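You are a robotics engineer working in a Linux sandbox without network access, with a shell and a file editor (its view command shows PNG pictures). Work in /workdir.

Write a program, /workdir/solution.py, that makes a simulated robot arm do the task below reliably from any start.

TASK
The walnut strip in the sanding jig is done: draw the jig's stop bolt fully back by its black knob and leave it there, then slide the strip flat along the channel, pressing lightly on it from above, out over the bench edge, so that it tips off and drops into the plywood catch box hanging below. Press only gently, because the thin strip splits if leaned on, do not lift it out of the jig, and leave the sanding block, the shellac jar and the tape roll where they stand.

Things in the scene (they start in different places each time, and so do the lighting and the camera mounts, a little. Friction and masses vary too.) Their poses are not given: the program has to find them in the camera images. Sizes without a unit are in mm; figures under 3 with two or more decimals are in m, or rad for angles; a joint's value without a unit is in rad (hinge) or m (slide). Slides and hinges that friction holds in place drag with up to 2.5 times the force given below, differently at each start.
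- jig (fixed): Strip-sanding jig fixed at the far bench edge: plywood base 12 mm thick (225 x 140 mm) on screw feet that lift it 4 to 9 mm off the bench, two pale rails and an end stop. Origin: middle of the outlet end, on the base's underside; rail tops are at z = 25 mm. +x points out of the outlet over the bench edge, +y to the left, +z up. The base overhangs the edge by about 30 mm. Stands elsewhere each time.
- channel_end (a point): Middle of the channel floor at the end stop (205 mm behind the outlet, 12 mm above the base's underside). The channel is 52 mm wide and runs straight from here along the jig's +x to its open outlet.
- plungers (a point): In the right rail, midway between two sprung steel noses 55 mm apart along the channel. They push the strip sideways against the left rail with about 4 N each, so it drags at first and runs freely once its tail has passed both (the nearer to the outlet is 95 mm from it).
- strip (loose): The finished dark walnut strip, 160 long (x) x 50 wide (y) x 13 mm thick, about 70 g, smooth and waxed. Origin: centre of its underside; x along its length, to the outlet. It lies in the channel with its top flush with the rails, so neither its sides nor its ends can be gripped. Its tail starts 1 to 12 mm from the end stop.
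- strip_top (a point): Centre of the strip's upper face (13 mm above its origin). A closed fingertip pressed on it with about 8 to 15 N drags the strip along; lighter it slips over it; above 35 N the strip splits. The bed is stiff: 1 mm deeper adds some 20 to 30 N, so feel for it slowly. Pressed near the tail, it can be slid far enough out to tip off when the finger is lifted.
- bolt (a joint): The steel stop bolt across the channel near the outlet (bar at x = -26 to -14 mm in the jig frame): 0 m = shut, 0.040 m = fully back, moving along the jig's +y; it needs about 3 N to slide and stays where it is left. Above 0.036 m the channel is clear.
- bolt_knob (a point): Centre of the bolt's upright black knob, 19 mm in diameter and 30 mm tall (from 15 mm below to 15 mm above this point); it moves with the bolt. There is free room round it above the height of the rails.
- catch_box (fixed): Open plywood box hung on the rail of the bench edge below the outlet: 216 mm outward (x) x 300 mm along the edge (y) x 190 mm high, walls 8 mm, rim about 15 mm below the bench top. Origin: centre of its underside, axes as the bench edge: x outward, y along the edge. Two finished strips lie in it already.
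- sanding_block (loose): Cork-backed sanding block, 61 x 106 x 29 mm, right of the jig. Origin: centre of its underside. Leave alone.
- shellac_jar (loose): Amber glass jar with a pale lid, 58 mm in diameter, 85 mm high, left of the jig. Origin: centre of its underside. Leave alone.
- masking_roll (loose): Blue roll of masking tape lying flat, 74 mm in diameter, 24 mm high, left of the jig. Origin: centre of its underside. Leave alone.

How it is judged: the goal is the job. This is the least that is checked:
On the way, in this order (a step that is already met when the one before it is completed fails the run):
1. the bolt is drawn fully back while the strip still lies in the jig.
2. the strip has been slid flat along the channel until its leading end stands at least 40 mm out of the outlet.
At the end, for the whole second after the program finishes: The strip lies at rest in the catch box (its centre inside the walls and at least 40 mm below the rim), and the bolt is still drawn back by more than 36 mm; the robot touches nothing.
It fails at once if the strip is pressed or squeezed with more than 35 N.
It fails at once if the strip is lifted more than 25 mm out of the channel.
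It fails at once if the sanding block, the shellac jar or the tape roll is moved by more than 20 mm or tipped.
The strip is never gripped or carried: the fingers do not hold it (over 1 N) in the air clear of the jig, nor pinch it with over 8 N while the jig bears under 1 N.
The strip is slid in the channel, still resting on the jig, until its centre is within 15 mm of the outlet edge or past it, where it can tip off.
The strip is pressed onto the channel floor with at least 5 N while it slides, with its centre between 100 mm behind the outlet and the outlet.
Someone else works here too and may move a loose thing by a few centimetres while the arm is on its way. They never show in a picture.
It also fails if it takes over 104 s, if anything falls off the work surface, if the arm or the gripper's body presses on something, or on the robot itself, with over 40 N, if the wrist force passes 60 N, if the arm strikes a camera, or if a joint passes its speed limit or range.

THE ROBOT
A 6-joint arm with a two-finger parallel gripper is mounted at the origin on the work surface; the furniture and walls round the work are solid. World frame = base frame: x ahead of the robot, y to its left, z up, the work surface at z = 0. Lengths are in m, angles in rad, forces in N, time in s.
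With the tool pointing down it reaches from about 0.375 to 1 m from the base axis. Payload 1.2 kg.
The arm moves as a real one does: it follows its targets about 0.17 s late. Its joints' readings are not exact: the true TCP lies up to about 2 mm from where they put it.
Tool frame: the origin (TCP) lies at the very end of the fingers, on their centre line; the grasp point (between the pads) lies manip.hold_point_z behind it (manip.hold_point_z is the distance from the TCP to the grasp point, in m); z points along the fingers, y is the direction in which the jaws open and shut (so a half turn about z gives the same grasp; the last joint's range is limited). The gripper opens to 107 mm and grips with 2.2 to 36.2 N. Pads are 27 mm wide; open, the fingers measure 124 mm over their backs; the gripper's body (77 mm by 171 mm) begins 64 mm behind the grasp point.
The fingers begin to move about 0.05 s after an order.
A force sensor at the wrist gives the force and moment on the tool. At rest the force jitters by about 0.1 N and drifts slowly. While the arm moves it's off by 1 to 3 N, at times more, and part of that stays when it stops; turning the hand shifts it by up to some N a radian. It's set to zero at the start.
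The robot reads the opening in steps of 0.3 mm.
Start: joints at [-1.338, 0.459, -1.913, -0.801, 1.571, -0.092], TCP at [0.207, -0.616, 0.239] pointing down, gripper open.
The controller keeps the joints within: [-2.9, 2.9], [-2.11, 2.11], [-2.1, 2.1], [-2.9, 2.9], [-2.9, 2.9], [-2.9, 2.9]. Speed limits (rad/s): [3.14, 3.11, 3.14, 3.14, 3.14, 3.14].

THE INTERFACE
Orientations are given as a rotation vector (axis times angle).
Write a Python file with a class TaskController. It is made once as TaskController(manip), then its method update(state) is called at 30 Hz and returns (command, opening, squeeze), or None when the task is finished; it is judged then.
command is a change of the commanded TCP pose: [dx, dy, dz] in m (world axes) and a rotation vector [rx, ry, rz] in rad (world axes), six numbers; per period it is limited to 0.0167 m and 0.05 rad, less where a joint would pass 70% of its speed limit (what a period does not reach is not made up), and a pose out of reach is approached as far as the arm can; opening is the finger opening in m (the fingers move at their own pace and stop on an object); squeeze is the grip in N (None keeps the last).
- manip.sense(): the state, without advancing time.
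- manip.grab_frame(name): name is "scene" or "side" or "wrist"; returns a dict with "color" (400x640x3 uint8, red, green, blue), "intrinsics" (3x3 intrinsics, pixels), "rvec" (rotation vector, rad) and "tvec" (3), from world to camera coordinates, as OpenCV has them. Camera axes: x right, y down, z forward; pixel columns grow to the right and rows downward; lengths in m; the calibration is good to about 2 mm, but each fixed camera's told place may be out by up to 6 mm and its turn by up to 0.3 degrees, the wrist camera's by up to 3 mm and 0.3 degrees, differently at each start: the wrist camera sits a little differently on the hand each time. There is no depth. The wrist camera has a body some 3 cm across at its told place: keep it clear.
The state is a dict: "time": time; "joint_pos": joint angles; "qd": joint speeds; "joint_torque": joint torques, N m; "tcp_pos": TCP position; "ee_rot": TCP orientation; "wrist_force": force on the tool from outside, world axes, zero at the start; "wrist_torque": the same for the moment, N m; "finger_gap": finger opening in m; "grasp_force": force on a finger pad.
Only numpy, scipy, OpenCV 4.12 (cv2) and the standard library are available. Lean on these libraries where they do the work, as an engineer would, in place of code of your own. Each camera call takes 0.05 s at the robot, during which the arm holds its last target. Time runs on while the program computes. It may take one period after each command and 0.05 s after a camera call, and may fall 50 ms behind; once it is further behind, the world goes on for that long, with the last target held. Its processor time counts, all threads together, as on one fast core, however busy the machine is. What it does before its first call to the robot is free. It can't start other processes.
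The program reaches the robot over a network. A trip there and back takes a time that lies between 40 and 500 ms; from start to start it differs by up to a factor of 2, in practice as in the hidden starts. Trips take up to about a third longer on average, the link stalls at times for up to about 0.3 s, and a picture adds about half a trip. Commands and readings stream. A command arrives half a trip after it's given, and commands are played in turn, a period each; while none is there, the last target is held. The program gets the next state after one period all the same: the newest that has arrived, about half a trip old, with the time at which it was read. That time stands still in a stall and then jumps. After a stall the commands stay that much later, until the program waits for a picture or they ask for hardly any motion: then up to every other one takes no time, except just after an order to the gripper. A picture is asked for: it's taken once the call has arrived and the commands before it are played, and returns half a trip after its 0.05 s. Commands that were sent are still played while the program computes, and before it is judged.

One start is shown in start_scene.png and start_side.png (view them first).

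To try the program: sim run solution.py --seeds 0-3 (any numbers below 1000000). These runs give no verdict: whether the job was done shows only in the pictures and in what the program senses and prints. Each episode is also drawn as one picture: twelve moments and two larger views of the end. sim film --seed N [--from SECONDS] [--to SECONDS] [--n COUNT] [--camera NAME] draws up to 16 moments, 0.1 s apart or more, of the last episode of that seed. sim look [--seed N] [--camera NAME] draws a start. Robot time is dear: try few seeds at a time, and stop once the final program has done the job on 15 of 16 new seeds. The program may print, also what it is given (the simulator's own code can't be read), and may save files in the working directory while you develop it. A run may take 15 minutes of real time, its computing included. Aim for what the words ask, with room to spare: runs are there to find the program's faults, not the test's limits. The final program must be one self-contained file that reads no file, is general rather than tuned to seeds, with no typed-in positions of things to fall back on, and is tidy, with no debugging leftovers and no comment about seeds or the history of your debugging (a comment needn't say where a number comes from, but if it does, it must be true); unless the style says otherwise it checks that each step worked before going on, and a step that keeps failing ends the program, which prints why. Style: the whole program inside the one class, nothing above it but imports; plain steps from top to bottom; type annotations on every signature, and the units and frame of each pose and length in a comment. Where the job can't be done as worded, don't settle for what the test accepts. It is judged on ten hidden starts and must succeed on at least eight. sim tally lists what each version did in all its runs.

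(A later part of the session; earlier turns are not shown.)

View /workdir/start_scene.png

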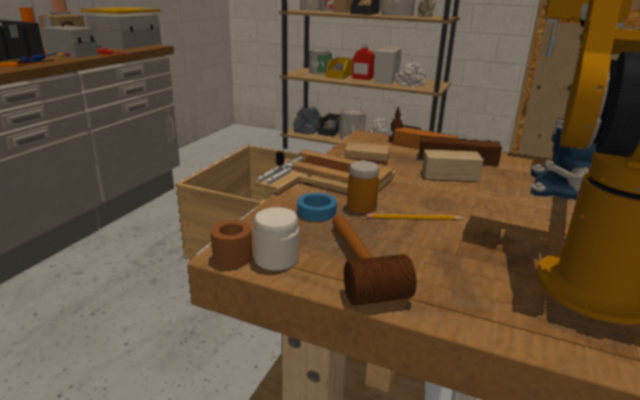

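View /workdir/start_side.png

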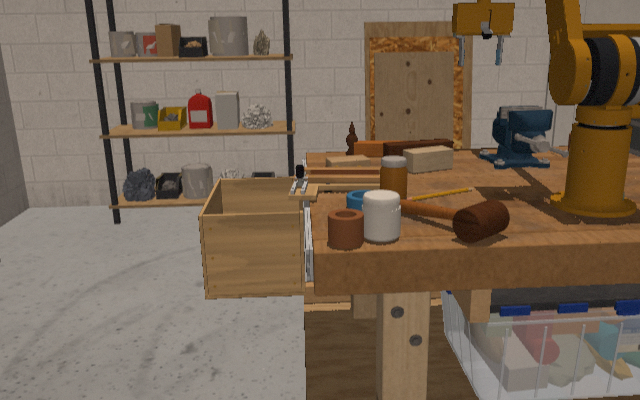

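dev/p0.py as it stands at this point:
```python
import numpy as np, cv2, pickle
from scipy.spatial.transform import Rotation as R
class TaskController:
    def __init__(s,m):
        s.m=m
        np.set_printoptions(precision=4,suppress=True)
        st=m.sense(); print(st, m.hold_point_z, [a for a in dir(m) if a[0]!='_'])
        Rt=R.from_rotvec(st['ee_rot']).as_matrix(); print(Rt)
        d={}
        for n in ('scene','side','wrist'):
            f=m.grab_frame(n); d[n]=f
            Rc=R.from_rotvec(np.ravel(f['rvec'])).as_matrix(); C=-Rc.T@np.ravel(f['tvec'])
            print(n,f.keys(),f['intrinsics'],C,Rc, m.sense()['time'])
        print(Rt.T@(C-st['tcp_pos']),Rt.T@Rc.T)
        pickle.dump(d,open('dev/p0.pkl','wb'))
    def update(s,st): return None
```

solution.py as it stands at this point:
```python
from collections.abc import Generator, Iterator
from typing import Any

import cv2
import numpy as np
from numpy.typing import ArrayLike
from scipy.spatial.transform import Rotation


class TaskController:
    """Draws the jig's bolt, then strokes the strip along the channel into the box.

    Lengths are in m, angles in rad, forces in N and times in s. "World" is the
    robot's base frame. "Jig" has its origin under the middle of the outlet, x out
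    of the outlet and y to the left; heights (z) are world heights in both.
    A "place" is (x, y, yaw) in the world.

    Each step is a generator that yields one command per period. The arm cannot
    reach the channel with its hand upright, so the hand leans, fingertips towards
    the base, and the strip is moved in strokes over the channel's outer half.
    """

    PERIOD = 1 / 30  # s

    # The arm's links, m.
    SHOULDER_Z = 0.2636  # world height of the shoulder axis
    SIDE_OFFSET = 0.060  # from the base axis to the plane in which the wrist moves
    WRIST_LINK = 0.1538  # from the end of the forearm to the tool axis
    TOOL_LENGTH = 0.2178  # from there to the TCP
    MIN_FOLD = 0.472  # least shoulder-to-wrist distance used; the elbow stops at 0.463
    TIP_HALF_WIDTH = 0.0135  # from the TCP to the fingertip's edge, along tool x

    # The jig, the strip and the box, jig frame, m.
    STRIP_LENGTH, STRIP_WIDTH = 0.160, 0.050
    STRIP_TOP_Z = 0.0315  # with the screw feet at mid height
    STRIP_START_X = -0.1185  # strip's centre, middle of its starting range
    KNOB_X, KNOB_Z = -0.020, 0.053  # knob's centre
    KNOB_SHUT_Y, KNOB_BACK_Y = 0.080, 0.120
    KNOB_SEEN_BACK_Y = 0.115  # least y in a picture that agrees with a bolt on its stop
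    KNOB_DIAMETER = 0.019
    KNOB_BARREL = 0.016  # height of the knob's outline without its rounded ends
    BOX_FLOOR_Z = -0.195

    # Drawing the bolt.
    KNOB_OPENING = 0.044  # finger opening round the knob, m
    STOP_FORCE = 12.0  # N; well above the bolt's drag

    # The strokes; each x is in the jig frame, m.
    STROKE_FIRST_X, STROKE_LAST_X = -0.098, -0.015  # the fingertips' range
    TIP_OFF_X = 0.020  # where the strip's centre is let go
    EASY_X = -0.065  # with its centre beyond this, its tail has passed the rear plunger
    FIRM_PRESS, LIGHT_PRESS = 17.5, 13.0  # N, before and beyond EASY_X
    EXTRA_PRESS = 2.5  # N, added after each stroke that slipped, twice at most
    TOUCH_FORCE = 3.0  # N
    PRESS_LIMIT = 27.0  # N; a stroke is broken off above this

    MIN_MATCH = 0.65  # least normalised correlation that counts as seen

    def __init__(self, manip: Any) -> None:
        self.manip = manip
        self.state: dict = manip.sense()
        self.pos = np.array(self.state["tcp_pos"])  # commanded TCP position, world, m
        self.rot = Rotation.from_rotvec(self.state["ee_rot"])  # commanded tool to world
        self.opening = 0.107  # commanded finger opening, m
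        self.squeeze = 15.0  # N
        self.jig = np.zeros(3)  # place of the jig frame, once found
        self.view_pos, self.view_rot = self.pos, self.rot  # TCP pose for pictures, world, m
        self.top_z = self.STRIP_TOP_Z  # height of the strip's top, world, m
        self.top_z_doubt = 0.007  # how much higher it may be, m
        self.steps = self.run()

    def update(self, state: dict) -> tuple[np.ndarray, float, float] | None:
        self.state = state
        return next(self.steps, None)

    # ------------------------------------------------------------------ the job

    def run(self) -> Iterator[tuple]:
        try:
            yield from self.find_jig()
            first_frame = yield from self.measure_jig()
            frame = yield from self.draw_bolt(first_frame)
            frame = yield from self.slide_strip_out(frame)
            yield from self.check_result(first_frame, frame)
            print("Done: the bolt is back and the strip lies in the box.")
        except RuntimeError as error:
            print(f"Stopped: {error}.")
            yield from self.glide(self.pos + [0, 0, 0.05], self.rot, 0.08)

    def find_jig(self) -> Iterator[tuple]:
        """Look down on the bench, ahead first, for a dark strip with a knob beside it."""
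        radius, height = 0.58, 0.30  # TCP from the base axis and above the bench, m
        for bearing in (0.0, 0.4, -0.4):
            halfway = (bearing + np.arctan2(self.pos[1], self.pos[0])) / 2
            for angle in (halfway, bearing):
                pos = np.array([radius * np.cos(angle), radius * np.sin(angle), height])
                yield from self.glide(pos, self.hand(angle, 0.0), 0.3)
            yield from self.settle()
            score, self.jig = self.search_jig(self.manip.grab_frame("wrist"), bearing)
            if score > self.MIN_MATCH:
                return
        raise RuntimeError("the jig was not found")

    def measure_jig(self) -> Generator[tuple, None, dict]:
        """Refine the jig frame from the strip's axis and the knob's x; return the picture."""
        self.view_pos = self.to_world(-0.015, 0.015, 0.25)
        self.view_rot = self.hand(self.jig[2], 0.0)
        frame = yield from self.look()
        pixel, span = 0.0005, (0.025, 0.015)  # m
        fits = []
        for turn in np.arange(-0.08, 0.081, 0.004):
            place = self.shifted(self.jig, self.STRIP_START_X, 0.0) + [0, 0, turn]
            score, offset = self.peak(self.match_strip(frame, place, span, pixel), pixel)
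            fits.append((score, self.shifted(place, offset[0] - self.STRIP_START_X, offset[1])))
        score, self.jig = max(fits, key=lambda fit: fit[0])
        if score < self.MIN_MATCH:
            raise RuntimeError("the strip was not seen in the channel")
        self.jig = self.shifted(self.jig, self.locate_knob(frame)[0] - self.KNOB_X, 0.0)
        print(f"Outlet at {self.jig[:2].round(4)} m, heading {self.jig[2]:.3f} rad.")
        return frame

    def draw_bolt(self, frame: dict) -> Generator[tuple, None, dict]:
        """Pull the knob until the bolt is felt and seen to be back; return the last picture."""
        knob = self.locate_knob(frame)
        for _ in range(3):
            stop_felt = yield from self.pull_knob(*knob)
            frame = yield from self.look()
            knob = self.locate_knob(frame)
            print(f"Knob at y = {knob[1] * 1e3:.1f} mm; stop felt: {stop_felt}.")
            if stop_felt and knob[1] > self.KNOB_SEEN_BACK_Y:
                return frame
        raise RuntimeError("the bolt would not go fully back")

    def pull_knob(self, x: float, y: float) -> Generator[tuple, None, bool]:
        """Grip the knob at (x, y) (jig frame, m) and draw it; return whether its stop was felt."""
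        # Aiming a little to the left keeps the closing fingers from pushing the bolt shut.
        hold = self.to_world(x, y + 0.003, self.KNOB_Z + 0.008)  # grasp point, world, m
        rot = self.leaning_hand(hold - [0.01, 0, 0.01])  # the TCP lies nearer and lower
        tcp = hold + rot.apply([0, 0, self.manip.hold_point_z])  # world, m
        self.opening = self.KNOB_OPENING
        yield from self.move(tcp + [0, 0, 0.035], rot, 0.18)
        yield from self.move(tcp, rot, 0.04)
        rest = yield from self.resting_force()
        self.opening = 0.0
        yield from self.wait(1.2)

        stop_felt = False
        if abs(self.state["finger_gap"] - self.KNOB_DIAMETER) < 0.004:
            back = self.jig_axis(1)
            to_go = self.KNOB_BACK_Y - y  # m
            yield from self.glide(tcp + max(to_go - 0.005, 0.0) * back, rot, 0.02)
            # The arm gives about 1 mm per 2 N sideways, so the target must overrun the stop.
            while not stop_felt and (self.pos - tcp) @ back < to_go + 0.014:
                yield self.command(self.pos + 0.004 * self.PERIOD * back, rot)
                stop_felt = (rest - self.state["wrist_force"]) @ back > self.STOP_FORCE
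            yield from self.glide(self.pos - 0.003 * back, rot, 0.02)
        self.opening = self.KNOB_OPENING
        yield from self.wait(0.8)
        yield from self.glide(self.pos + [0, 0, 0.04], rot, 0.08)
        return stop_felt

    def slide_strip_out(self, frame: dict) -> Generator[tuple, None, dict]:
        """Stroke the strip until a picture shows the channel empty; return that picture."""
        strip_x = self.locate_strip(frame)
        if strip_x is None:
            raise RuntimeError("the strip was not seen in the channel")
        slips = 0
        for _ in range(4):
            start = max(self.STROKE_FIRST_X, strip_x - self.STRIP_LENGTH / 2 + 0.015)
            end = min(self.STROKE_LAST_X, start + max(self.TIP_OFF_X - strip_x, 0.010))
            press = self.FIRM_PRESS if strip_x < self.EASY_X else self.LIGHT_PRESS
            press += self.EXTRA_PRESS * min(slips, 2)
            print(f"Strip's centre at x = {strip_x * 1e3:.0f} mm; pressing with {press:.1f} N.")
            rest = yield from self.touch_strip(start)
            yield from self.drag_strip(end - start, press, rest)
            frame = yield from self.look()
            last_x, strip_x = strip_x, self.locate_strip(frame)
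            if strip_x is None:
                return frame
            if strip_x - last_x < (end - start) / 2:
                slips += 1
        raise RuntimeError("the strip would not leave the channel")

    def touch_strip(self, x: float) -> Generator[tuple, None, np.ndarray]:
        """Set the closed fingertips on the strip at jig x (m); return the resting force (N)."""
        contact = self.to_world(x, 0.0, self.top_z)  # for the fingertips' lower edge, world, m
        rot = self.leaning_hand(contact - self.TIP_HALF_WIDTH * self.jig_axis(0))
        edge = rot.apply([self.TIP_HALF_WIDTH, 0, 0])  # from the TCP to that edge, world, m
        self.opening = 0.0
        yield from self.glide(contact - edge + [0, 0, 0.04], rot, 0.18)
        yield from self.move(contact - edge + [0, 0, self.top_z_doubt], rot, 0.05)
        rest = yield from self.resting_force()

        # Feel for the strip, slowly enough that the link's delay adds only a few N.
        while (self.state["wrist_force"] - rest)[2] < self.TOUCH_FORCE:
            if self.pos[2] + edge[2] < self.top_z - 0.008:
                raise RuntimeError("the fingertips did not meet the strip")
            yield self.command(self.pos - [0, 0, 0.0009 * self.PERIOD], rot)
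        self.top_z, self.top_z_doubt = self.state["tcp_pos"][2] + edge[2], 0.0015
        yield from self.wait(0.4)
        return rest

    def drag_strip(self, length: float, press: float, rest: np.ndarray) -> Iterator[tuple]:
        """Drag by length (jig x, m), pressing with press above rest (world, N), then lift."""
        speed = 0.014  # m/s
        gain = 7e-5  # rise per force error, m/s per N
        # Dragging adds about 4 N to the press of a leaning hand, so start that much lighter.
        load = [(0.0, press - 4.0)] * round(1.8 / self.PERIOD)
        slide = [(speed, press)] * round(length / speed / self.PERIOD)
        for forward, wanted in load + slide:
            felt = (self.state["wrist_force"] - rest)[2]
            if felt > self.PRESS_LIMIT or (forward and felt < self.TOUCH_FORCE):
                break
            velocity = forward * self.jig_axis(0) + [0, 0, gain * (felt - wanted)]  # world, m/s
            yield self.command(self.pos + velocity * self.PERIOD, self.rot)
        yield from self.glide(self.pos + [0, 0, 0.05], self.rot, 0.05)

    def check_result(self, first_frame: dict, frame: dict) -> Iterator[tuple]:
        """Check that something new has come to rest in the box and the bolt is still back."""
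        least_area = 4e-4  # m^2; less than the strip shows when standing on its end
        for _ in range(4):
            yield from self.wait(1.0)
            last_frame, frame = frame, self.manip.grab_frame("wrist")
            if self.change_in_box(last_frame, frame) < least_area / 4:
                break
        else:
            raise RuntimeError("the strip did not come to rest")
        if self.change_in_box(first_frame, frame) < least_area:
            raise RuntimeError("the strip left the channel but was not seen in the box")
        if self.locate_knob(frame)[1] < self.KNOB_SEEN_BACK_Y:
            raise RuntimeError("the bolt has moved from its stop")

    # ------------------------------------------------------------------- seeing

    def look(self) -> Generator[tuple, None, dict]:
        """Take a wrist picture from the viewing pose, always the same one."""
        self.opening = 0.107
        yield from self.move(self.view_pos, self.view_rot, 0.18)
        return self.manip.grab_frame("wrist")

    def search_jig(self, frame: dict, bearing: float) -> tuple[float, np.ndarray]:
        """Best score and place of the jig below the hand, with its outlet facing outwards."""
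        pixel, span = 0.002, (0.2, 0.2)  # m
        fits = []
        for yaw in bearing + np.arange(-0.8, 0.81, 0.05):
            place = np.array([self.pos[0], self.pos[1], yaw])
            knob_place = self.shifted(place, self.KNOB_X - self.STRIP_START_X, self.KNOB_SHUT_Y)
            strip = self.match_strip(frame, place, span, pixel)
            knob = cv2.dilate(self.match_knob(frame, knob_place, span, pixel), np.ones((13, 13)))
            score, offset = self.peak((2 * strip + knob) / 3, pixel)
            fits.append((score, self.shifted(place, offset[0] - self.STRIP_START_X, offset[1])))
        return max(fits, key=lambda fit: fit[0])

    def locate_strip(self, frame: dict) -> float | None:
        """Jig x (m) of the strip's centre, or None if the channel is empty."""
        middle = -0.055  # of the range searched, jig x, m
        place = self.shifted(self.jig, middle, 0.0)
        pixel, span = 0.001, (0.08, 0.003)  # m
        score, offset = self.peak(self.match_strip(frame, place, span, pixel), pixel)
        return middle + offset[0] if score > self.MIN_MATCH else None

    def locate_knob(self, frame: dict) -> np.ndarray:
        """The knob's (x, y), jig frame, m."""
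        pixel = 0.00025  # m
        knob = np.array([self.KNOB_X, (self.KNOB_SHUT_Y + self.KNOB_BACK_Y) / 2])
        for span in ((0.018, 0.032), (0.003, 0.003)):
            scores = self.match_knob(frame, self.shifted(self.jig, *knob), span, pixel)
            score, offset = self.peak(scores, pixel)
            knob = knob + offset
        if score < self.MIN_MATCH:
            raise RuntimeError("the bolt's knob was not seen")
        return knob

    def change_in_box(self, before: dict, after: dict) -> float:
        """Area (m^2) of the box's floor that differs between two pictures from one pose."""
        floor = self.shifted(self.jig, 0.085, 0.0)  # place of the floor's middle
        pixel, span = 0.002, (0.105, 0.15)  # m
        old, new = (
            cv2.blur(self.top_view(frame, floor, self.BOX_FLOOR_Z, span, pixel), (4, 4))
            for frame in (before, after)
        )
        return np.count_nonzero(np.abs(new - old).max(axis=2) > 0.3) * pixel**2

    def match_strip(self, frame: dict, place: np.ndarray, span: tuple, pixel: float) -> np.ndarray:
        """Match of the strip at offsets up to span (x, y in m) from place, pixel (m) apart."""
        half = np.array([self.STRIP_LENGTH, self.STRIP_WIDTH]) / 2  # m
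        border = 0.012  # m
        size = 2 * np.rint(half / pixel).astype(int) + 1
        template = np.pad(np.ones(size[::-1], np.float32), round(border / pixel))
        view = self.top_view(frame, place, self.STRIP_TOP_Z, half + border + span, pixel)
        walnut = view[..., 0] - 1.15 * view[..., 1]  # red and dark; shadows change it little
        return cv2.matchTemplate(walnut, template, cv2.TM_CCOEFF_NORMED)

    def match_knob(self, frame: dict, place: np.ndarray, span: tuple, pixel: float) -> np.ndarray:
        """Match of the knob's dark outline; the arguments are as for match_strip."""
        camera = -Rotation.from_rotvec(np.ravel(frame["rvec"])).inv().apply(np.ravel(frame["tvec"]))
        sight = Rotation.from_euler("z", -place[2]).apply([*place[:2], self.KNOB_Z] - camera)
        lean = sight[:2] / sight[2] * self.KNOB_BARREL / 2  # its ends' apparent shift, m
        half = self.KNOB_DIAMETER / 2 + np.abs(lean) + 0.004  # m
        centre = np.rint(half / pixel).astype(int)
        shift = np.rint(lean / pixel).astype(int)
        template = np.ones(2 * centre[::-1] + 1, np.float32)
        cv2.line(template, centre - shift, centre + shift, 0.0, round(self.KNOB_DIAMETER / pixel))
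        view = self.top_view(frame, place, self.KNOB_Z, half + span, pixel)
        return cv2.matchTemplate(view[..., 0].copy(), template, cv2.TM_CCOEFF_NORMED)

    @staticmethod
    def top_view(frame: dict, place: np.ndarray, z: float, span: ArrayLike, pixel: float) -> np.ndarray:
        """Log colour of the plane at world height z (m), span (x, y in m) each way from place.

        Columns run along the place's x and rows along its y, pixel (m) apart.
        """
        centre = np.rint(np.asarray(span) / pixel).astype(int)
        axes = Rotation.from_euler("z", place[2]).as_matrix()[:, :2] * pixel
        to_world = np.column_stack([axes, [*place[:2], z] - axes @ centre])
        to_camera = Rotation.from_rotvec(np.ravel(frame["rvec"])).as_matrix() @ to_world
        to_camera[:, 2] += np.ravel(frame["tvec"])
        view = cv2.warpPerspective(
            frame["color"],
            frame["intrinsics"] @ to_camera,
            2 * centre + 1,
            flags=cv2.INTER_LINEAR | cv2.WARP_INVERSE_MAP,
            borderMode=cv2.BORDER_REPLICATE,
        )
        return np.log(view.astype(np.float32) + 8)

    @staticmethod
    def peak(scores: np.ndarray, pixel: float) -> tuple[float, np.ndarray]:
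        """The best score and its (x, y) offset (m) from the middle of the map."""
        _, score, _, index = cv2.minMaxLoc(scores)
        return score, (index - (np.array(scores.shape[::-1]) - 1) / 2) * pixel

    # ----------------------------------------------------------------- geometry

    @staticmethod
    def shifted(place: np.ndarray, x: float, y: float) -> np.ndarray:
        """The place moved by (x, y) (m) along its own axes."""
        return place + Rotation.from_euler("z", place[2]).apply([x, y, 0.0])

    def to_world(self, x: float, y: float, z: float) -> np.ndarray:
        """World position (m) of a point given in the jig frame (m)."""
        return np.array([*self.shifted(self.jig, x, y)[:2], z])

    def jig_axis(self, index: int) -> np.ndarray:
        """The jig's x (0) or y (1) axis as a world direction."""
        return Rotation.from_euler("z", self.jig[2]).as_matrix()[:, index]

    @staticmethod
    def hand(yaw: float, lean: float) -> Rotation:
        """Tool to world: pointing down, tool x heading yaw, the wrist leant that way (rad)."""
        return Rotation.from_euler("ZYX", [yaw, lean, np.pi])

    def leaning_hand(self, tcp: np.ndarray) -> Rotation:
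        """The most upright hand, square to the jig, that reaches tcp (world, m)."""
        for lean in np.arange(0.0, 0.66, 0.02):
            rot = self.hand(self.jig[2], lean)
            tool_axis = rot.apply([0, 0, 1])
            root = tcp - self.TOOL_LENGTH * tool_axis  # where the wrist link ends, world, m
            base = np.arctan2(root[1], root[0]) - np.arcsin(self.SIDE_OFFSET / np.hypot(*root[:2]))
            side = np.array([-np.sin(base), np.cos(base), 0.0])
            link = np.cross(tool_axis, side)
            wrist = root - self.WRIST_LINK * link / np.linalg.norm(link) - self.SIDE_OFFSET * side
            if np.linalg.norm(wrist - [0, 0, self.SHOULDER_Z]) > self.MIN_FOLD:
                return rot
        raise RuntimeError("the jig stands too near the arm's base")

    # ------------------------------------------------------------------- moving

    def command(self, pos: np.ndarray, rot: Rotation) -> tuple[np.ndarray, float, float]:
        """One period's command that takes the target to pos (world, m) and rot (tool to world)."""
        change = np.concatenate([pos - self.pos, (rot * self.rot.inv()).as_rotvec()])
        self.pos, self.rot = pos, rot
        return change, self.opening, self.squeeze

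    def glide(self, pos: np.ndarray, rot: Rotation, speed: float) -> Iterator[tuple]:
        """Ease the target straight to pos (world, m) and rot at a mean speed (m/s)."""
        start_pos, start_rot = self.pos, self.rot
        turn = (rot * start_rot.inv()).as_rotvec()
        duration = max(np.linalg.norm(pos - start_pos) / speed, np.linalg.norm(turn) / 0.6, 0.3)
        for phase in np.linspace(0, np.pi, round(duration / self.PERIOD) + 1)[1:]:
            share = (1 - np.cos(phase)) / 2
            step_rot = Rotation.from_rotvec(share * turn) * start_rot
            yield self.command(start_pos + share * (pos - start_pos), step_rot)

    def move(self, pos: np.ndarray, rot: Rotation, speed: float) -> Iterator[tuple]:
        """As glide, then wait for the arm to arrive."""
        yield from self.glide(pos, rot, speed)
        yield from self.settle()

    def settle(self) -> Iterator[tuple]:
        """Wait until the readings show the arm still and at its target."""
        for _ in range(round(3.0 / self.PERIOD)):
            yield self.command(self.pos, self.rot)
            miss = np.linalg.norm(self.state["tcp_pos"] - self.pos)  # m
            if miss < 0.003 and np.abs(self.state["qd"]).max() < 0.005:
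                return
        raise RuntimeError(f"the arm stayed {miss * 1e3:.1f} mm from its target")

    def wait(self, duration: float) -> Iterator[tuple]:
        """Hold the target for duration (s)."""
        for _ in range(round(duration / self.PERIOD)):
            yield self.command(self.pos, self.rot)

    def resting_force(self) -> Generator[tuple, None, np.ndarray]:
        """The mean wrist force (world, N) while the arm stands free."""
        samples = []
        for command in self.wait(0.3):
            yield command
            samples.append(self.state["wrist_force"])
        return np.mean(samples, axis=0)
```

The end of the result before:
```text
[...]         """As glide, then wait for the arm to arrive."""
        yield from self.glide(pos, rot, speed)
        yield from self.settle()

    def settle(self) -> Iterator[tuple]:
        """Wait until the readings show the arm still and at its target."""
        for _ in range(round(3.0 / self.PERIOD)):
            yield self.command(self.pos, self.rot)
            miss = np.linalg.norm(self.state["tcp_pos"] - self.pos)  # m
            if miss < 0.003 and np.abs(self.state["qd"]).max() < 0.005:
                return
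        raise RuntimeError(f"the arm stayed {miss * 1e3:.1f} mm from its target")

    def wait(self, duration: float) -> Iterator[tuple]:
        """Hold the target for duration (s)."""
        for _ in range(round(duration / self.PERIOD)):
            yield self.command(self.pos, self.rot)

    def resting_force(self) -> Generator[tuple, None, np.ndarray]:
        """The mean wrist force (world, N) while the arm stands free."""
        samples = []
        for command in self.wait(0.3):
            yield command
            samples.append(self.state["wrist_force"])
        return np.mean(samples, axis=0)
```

```bash
cd /workdir; python3 - <<'E'
s=open('solution.py').read()
def rep(a,b):
    global s
    assert s.count(a)==1,a
    s=s.replace(a,b)
rep('''            yield from self.drag_strip(end - start, press, rest)
            frame''','''            if rest is None:
                print("The fingertips did not meet the strip.")
            else:
                yield from self.drag_strip(end - start, press, rest)
            yield from self.glide(self.pos + [0, 0, 0.05], self.rot, 0.05)
            frame''')
rep("            if strip_x - last_x < (end - start) / 2:","            if rest is not None and strip_x - last_x < (end - start) / 2:")
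rep('''Generator[tuple, None, np.ndarray]:
        """Set the closed fingertips on the strip at jig x (m); return the resting force (N)."""''','''Generator[tuple, None, np.ndarray | None]:
        """Set the closed fingertips on the strip at jig x (m).

        Returns the resting force (world, N) before the touch, or None if nothing was felt.
        """''')
rep('''                raise RuntimeError("the fingertips did not meet the strip")''','''                return None''')
rep('''PERIOD, self.rot)
        yield from self.glide(self.pos + [0, 0, 0.05], self.rot, 0.05)
''','''PERIOD, self.rot)
''')
rep('''Drag by length (jig x, m), pressing with press above rest (world, N), then lift.''','''Drag by length (jig x, m), pressing with press (N) above the resting force (world, N).''')
rep("        rot = self.leaning_hand(hold - [0.01, 0, 0.01])  # the TCP lies nearer and lower","        rot = self.leaning_hand(hold - 0.01 * self.jig_axis(0))  # the TCP lies nearer the base")
rep("    def top_view(frame: dict, place: np.ndarray, z: float, span: ArrayLike, pixel: float) -> np.ndarray:","    def top_view(\n        frame: dict, place: np.ndarray, z: float, span: ArrayLike, pixel: float\n    ) -> np.ndarray:")
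open('solution.py','w').write(s)
E
awk 'length>100' solution.py; sim run solution.py --seeds 100-107
```

```text
seed 100: ran (56.09 s, 0.2 s of it while the program computed)
  peaks (forces smoothed over 0.04 s; joint_speed as a share of its limit): {'wrist_N': 20.82, 'joint_speed': 0.26}
  printed:
    Outlet at [ 0.6299 -0.0287] m, heading 0.212 rad.
    Knob at y = 119.5 mm; stop felt: True.
    Strip's centre at x = -118 mm; pressing with 17.5 N.
    Strip's centre at x = -35 mm; pressing with 13.0 N.
    Done: the bolt is back and the strip lies in the box.
seed 101: ran (60.08 s, 0.18 s of it while the program computed)
  peaks (forces smoothed over 0.04 s; joint_speed as a share of its limit): {'wrist_N': 18.06, 'joint_speed': 0.26}
  printed:
    Outlet at [ 0.6283 -0.0295] m, heading 0.266 rad.
    Knob at y = 119.3 mm; stop felt: True.
    Strip's centre at x = -121 mm; pressing with 17.5 N.
    Strip's centre at x = -38 mm; pressing with 13.0 N.
    Done: the bolt is back and the strip lies in the box.
seed 102: ran (59.22 s, 0.2 s of it while the program computed)
  peaks (forces smoothed over 0.04 s; joint_speed as a share of its limit): {'wrist_N': 20.07, 'joint_speed': 0.33}
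  printed:
    Outlet at [ 0.6429 -0.0863] m, heading 0.362 rad.
    Knob at y = 118.8 mm; stop felt: True.
    Strip's centre at x = -116 mm; pressing with 17.5 N.
    Strip's centre at x = -34 mm; pressing with 13.0 N.
    Done: the bolt is back and the strip lies in the box.
seed 103: ran (63.14 s, 0.2 s of it while the program computed)
  peaks (forces smoothed over 0.04 s; joint_speed as a share of its limit): {'wrist_N': 24.95, 'joint_speed': 0.27}
  printed:
    Outlet at [ 0.65   -0.0988] m, heading 0.324 rad.
    Knob at y = 118.8 mm; stop felt: True.
    Strip's centre at x = -120 mm; pressing with 17.5 N.
    Strip's centre at x = -37 mm; pressing with 13.0 N.
    Done: the bolt is back and the strip lies in the box.
seed 104: ran (61.74 s, 0.18 s of it while the program computed)
  peaks (forces smoothed over 0.04 s; joint_speed as a share of its limit): {'wrist_N': 21.49, 'joint_speed': 0.26}
  printed:
    Outlet at [ 0.6453 -0.0766] m, heading 0.208 rad.
    Knob at y = 119.5 mm; stop felt: True.
    Strip's centre at x = -114 mm; pressing with 17.5 N.
    Strip's centre at x = -31 mm; pressing with 13.0 N.
    Done: the bolt is back and the strip lies in the box.
seed 105: ran (62.67 s, 0.23 s of it while the program computed)
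  peaks (forces smoothed over 0.04 s; joint_speed as a share of its limit): {'wrist_N': 22.23, 'joint_speed': 0.34}
  printed:
    Outlet at [ 0.6488 -0.0909] m, heading 0.318 rad.
    Knob at y = 119.8 mm; stop felt: True.
    Strip's centre at x = -121 mm; pressing with 17.5 N.
    Strip's centre at x = -39 mm; pressing with 13.0 N.
    Done: the bolt is back and the strip lies in the box.
seed 106: ran (60.49 s, 0.21 s of it while the program computed)
  peaks (forces smoothed over 0.04 s; joint_speed as a share of its limit): {'wrist_N': 18.83, 'joint_speed': 0.26}
  printed:
    Outlet at [ 0.6503 -0.1108] m, heading 0.158 rad.
    Knob at y = 119.8 mm; stop felt: True.
    Strip's centre at x = -113 mm; pressing with 17.5 N.
    Strip's centre at x = -30 mm; pressing with 13.0 N.
    Done: the bolt is back and the strip lies in the box.
seed 107: ran (64.85 s, 0.21 s of it while the program computed)
  peaks (forces smoothed over 0.04 s; joint_speed as a share of its limit): {'wrist_N': 22.16, 'joint_speed': 0.26}
  printed:
    Outlet at [ 0.6224 -0.0062] m, heading 0.150 rad.
    Knob at y = 118.5 mm; stop felt: True.
    Strip's centre at x = -117 mm; pressing with 17.5 N.
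    Strip's centre at x = -35 mm; pressing with 13.0 N.
    Done: the bolt is back and the strip lies in the box.
seed 100 drawn, picture: /workdir/pics/film_21_100.png
seed 101 drawn, picture: /workdir/pics/film_21_101.png
seed 102 drawn, picture: /workdir/pics/film_21_102.png
seed 103 drawn, picture: /workdir/pics/film_21_103.png
seed 104 drawn, picture: /workdir/pics/film_21_104.png
seed 105 drawn, picture: /workdir/pics/film_21_105.png
seed 106 drawn, picture: /workdir/pics/film_21_106.png
seed 107 drawn, picture: /workdir/pics/film_21_107.png
8 run
```

```bash
cd /workdir; sim run solution.py --seeds 108-115 | grep -v Outlet; sim tally; python3 - <<'E'
import cv2,numpy as np,glob
f=[glob.glob(f'pics/film_*_{s}.png')[0] for s in range(100,116)]
I=[cv2.imread(x) for x in f]
im=[cv2.resize(i[675:1060,100:530],(400,358)) for i in I]
cv2.imwrite('dev/v.png',np.vstack([np.hstack(im[i:i+4]) for i in range(0,16,4)]))
im=[cv2.resize(np.hstack([i[80:180,70:250],i[530:630,970:1150]]),None,fx=1.5,fy=1.5) for i in I]
im+= [im[0]*0]*2
cv2.imwrite('dev/v2.png',np.vstack([np.hstack(im[i:i+3]) for i in range(0,18,3)]))
E
```

View /workdir/dev/v.png

View /workdir/dev/v2.png

```text
seed 108: ran (59.5 s, 0.23 s of it while the program computed)
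  peaks (forces smoothed over 0.04 s; joint_speed as a share of its limit): {'wrist_N': 20.82, 'joint_speed': 0.28}
  printed:
    Knob at y = 118.8 mm; stop felt: True.
    Strip's centre at x = -119 mm; pressing with 17.5 N.
    Strip's centre at x = -38 mm; pressing with 13.0 N.
    Done: the bolt is back and the strip lies in the box.
seed 109: ran (58.31 s, 0.21 s of it while the program computed)
  peaks (forces smoothed over 0.04 s; joint_speed as a share of its limit): {'wrist_N': 21.83, 'joint_speed': 0.26}
  printed:
    Knob at y = 119.8 mm; stop felt: True.
    Strip's centre at x = -117 mm; pressing with 17.5 N.
    Strip's centre at x = -34 mm; pressing with 13.0 N.
    Done: the bolt is back and the strip lies in the box.
seed 110: ran (61.49 s, 0.2 s of it while the program computed)
  peaks (forces smoothed over 0.04 s; joint_speed as a share of its limit): {'wrist_N': 21.25, 'joint_speed': 0.3}
  printed:
    Knob at y = 120.3 mm; stop felt: True.
    Strip's centre at x = -122 mm; pressing with 17.5 N.
    Strip's centre at x = -40 mm; pressing with 13.0 N.
    Done: the bolt is back and the strip lies in the box.
seed 111: ran (62.38 s, 0.22 s of it while the program computed)
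  peaks (forces smoothed over 0.04 s; joint_speed as a share of its limit): {'wrist_N': 20.33, 'joint_speed': 0.3}
  printed:
    Knob at y = 119.3 mm; stop felt: True.
    Strip's centre at x = -123 mm; pressing with 17.5 N.
    Strip's centre at x = -61 mm; pressing with 13.0 N.
    Done: the bolt is back and the strip lies in the box.
seed 112: ran (61.55 s, 0.22 s of it while the program computed)
  peaks (forces smoothed over 0.04 s; joint_speed as a share of its limit): {'wrist_N': 20.63, 'joint_speed': 0.27}
  printed:
    Knob at y = 118.8 mm; stop felt: True.
    Strip's centre at x = -112 mm; pressing with 17.5 N.
    Strip's centre at x = -30 mm; pressing with 13.0 N.
    Done: the bolt is back and the strip lies in the box.
seed 113: ran (57.12 s, 0.22 s of it while the program computed)
  peaks (forces smoothed over 0.04 s; joint_speed as a share of its limit): {'wrist_N': 22.32, 'joint_speed': 0.27}
  printed:
    Knob at y = 119.8 mm; stop felt: True.
    Strip's centre at x = -119 mm; pressing with 17.5 N.
    Strip's centre at x = -38 mm; pressing with 13.0 N.
    Done: the bolt is back and the strip lies in the box.
seed 114: ran (60.81 s, 0.21 s of it while the program computed)
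  peaks (forces smoothed over 0.04 s; joint_speed as a share of its limit): {'wrist_N': 22.9, 'joint_speed': 0.26}
  printed:
    Knob at y = 118.0 mm; stop felt: True.
    Strip's centre at x = -117 mm; pressing with 17.5 N.
    Strip's centre at x = -36 mm; pressing with 13.0 N.
    Done: the bolt is back and the strip lies in the box.
seed 115: ran (57.73 s, 0.2 s of it while the program computed)
  peaks (forces smoothed over 0.04 s; joint_speed as a share of its limit): {'wrist_N': 21.68, 'joint_speed': 0.26}
  printed:
    Knob at y = 118.8 mm; stop felt: True.
    Strip's centre at x = -121 mm; pressing with 17.5 N.
    Strip's centre at x = -40 mm; pressing with 13.0 N.
    Done: the bolt is back and the strip lies in the box.
seed 108 drawn, picture: /workdir/pics/film_29_108.png
seed 109 drawn, picture: /workdir/pics/film_29_109.png
seed 110 drawn, picture: /workdir/pics/film_29_110.png
seed 111 drawn, picture: /workdir/pics/film_29_111.png
seed 112 drawn, picture: /workdir/pics/film_29_112.png
seed 113 drawn, picture: /workdir/pics/film_29_113.png
seed 114 drawn, picture: /workdir/pics/film_29_114.png
seed 115 drawn, picture: /workdir/pics/film_29_115.png
8 run
version 1, dev/p0.py: 1 runs, on seeds 0; peak wrist force 0 N, highest fall 0 mm
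version 2, dev/p1.py: 1 runs, on seeds 0; peak wrist force 1 N, highest fall 0 mm
version 3, dev/p2.py: 1 runs, on seeds 1; peak wrist force 1 N, highest fall 0 mm
version 4, dev/logged.py: 1 runs, on seeds 0; peak wrist force 28 N, highest fall 0 mm
version 5, dev/logged.py: 1 runs, on seeds 0; peak wrist force 21 N, highest fall 0 mm
version 6, dev/logged.py: 1 runs, on seeds 1; peak wrist force 20 N, highest fall 0 mm
version 7, dev/logged.py: 3 runs, on seeds 1-3; peak wrist force 23 N, highest fall 94 mm
version 8, dev/logged.py: 4 runs, on seeds 3-6; peak wrist force 22 N, highest fall 93 mm
version 9, solution.py as it stands: 16 runs, on seeds 100-115; peak wrist force 25 N, highest fall 95 mm
```

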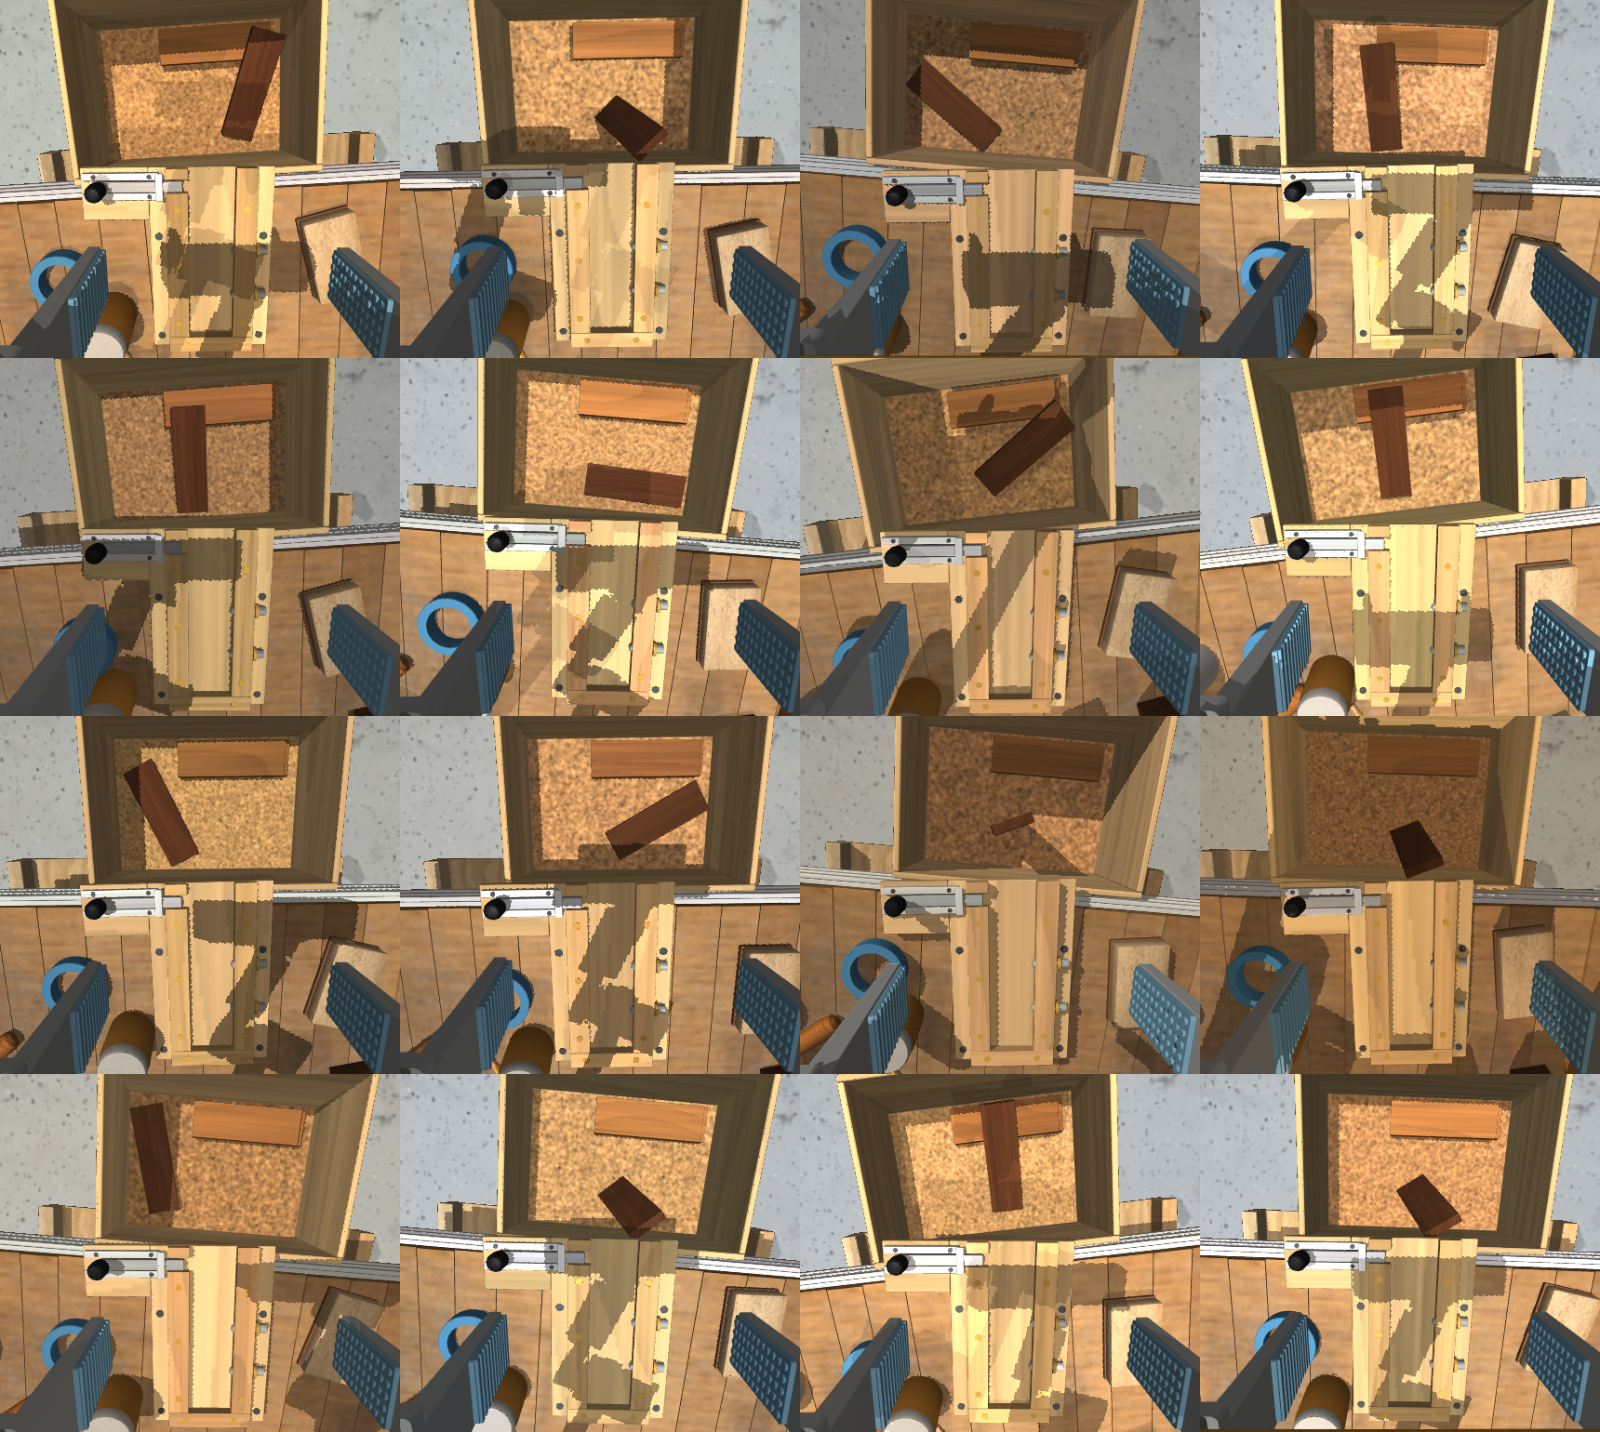

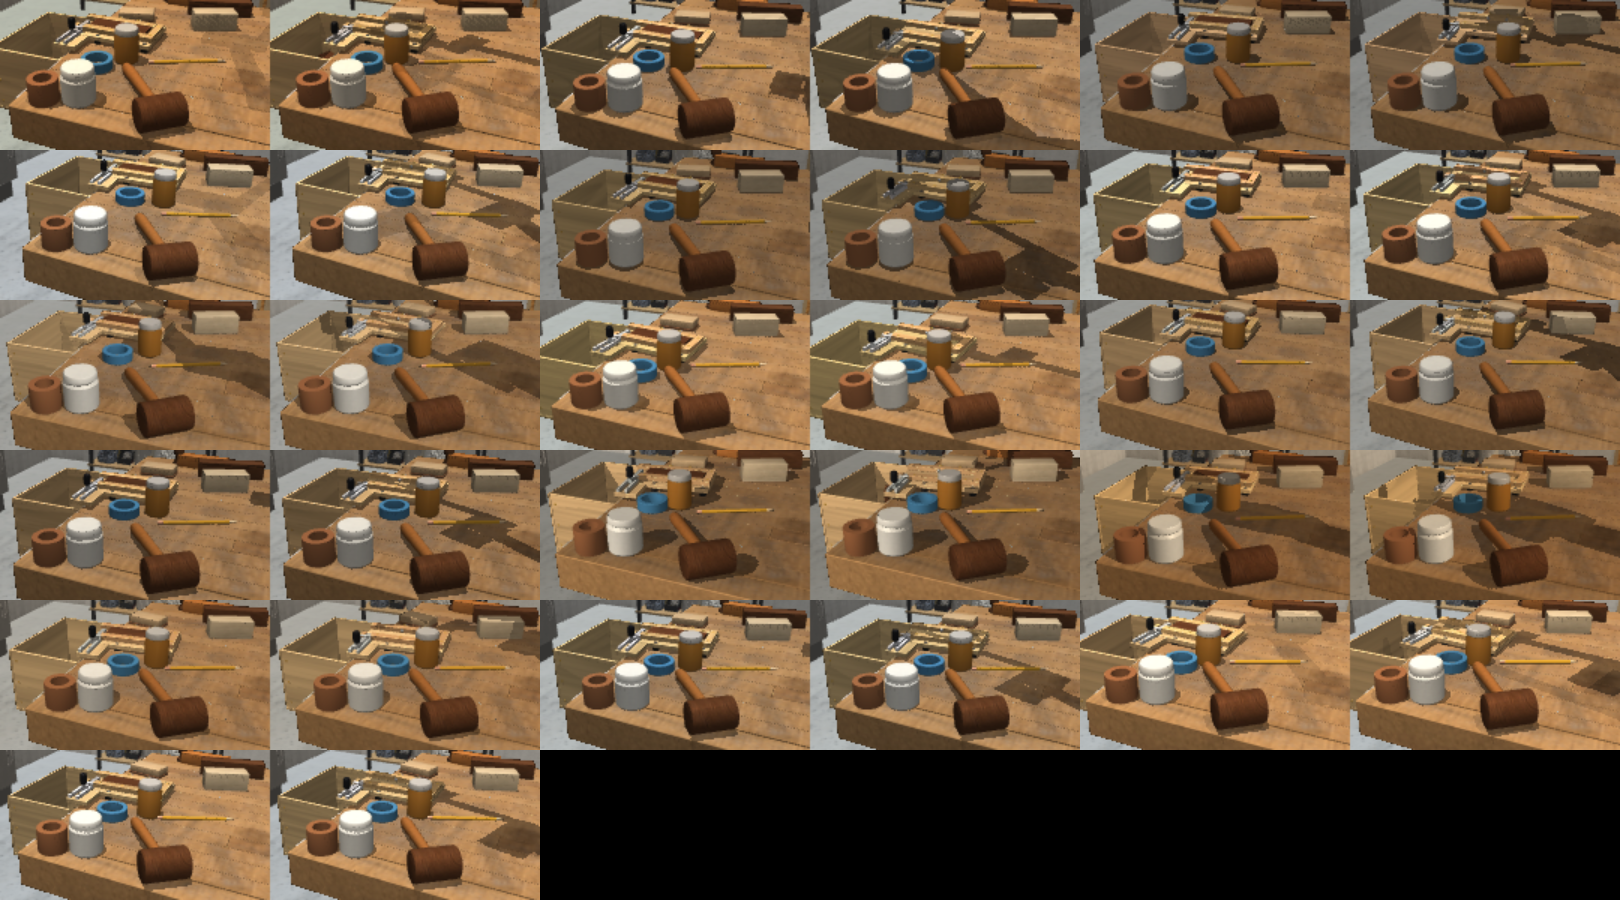

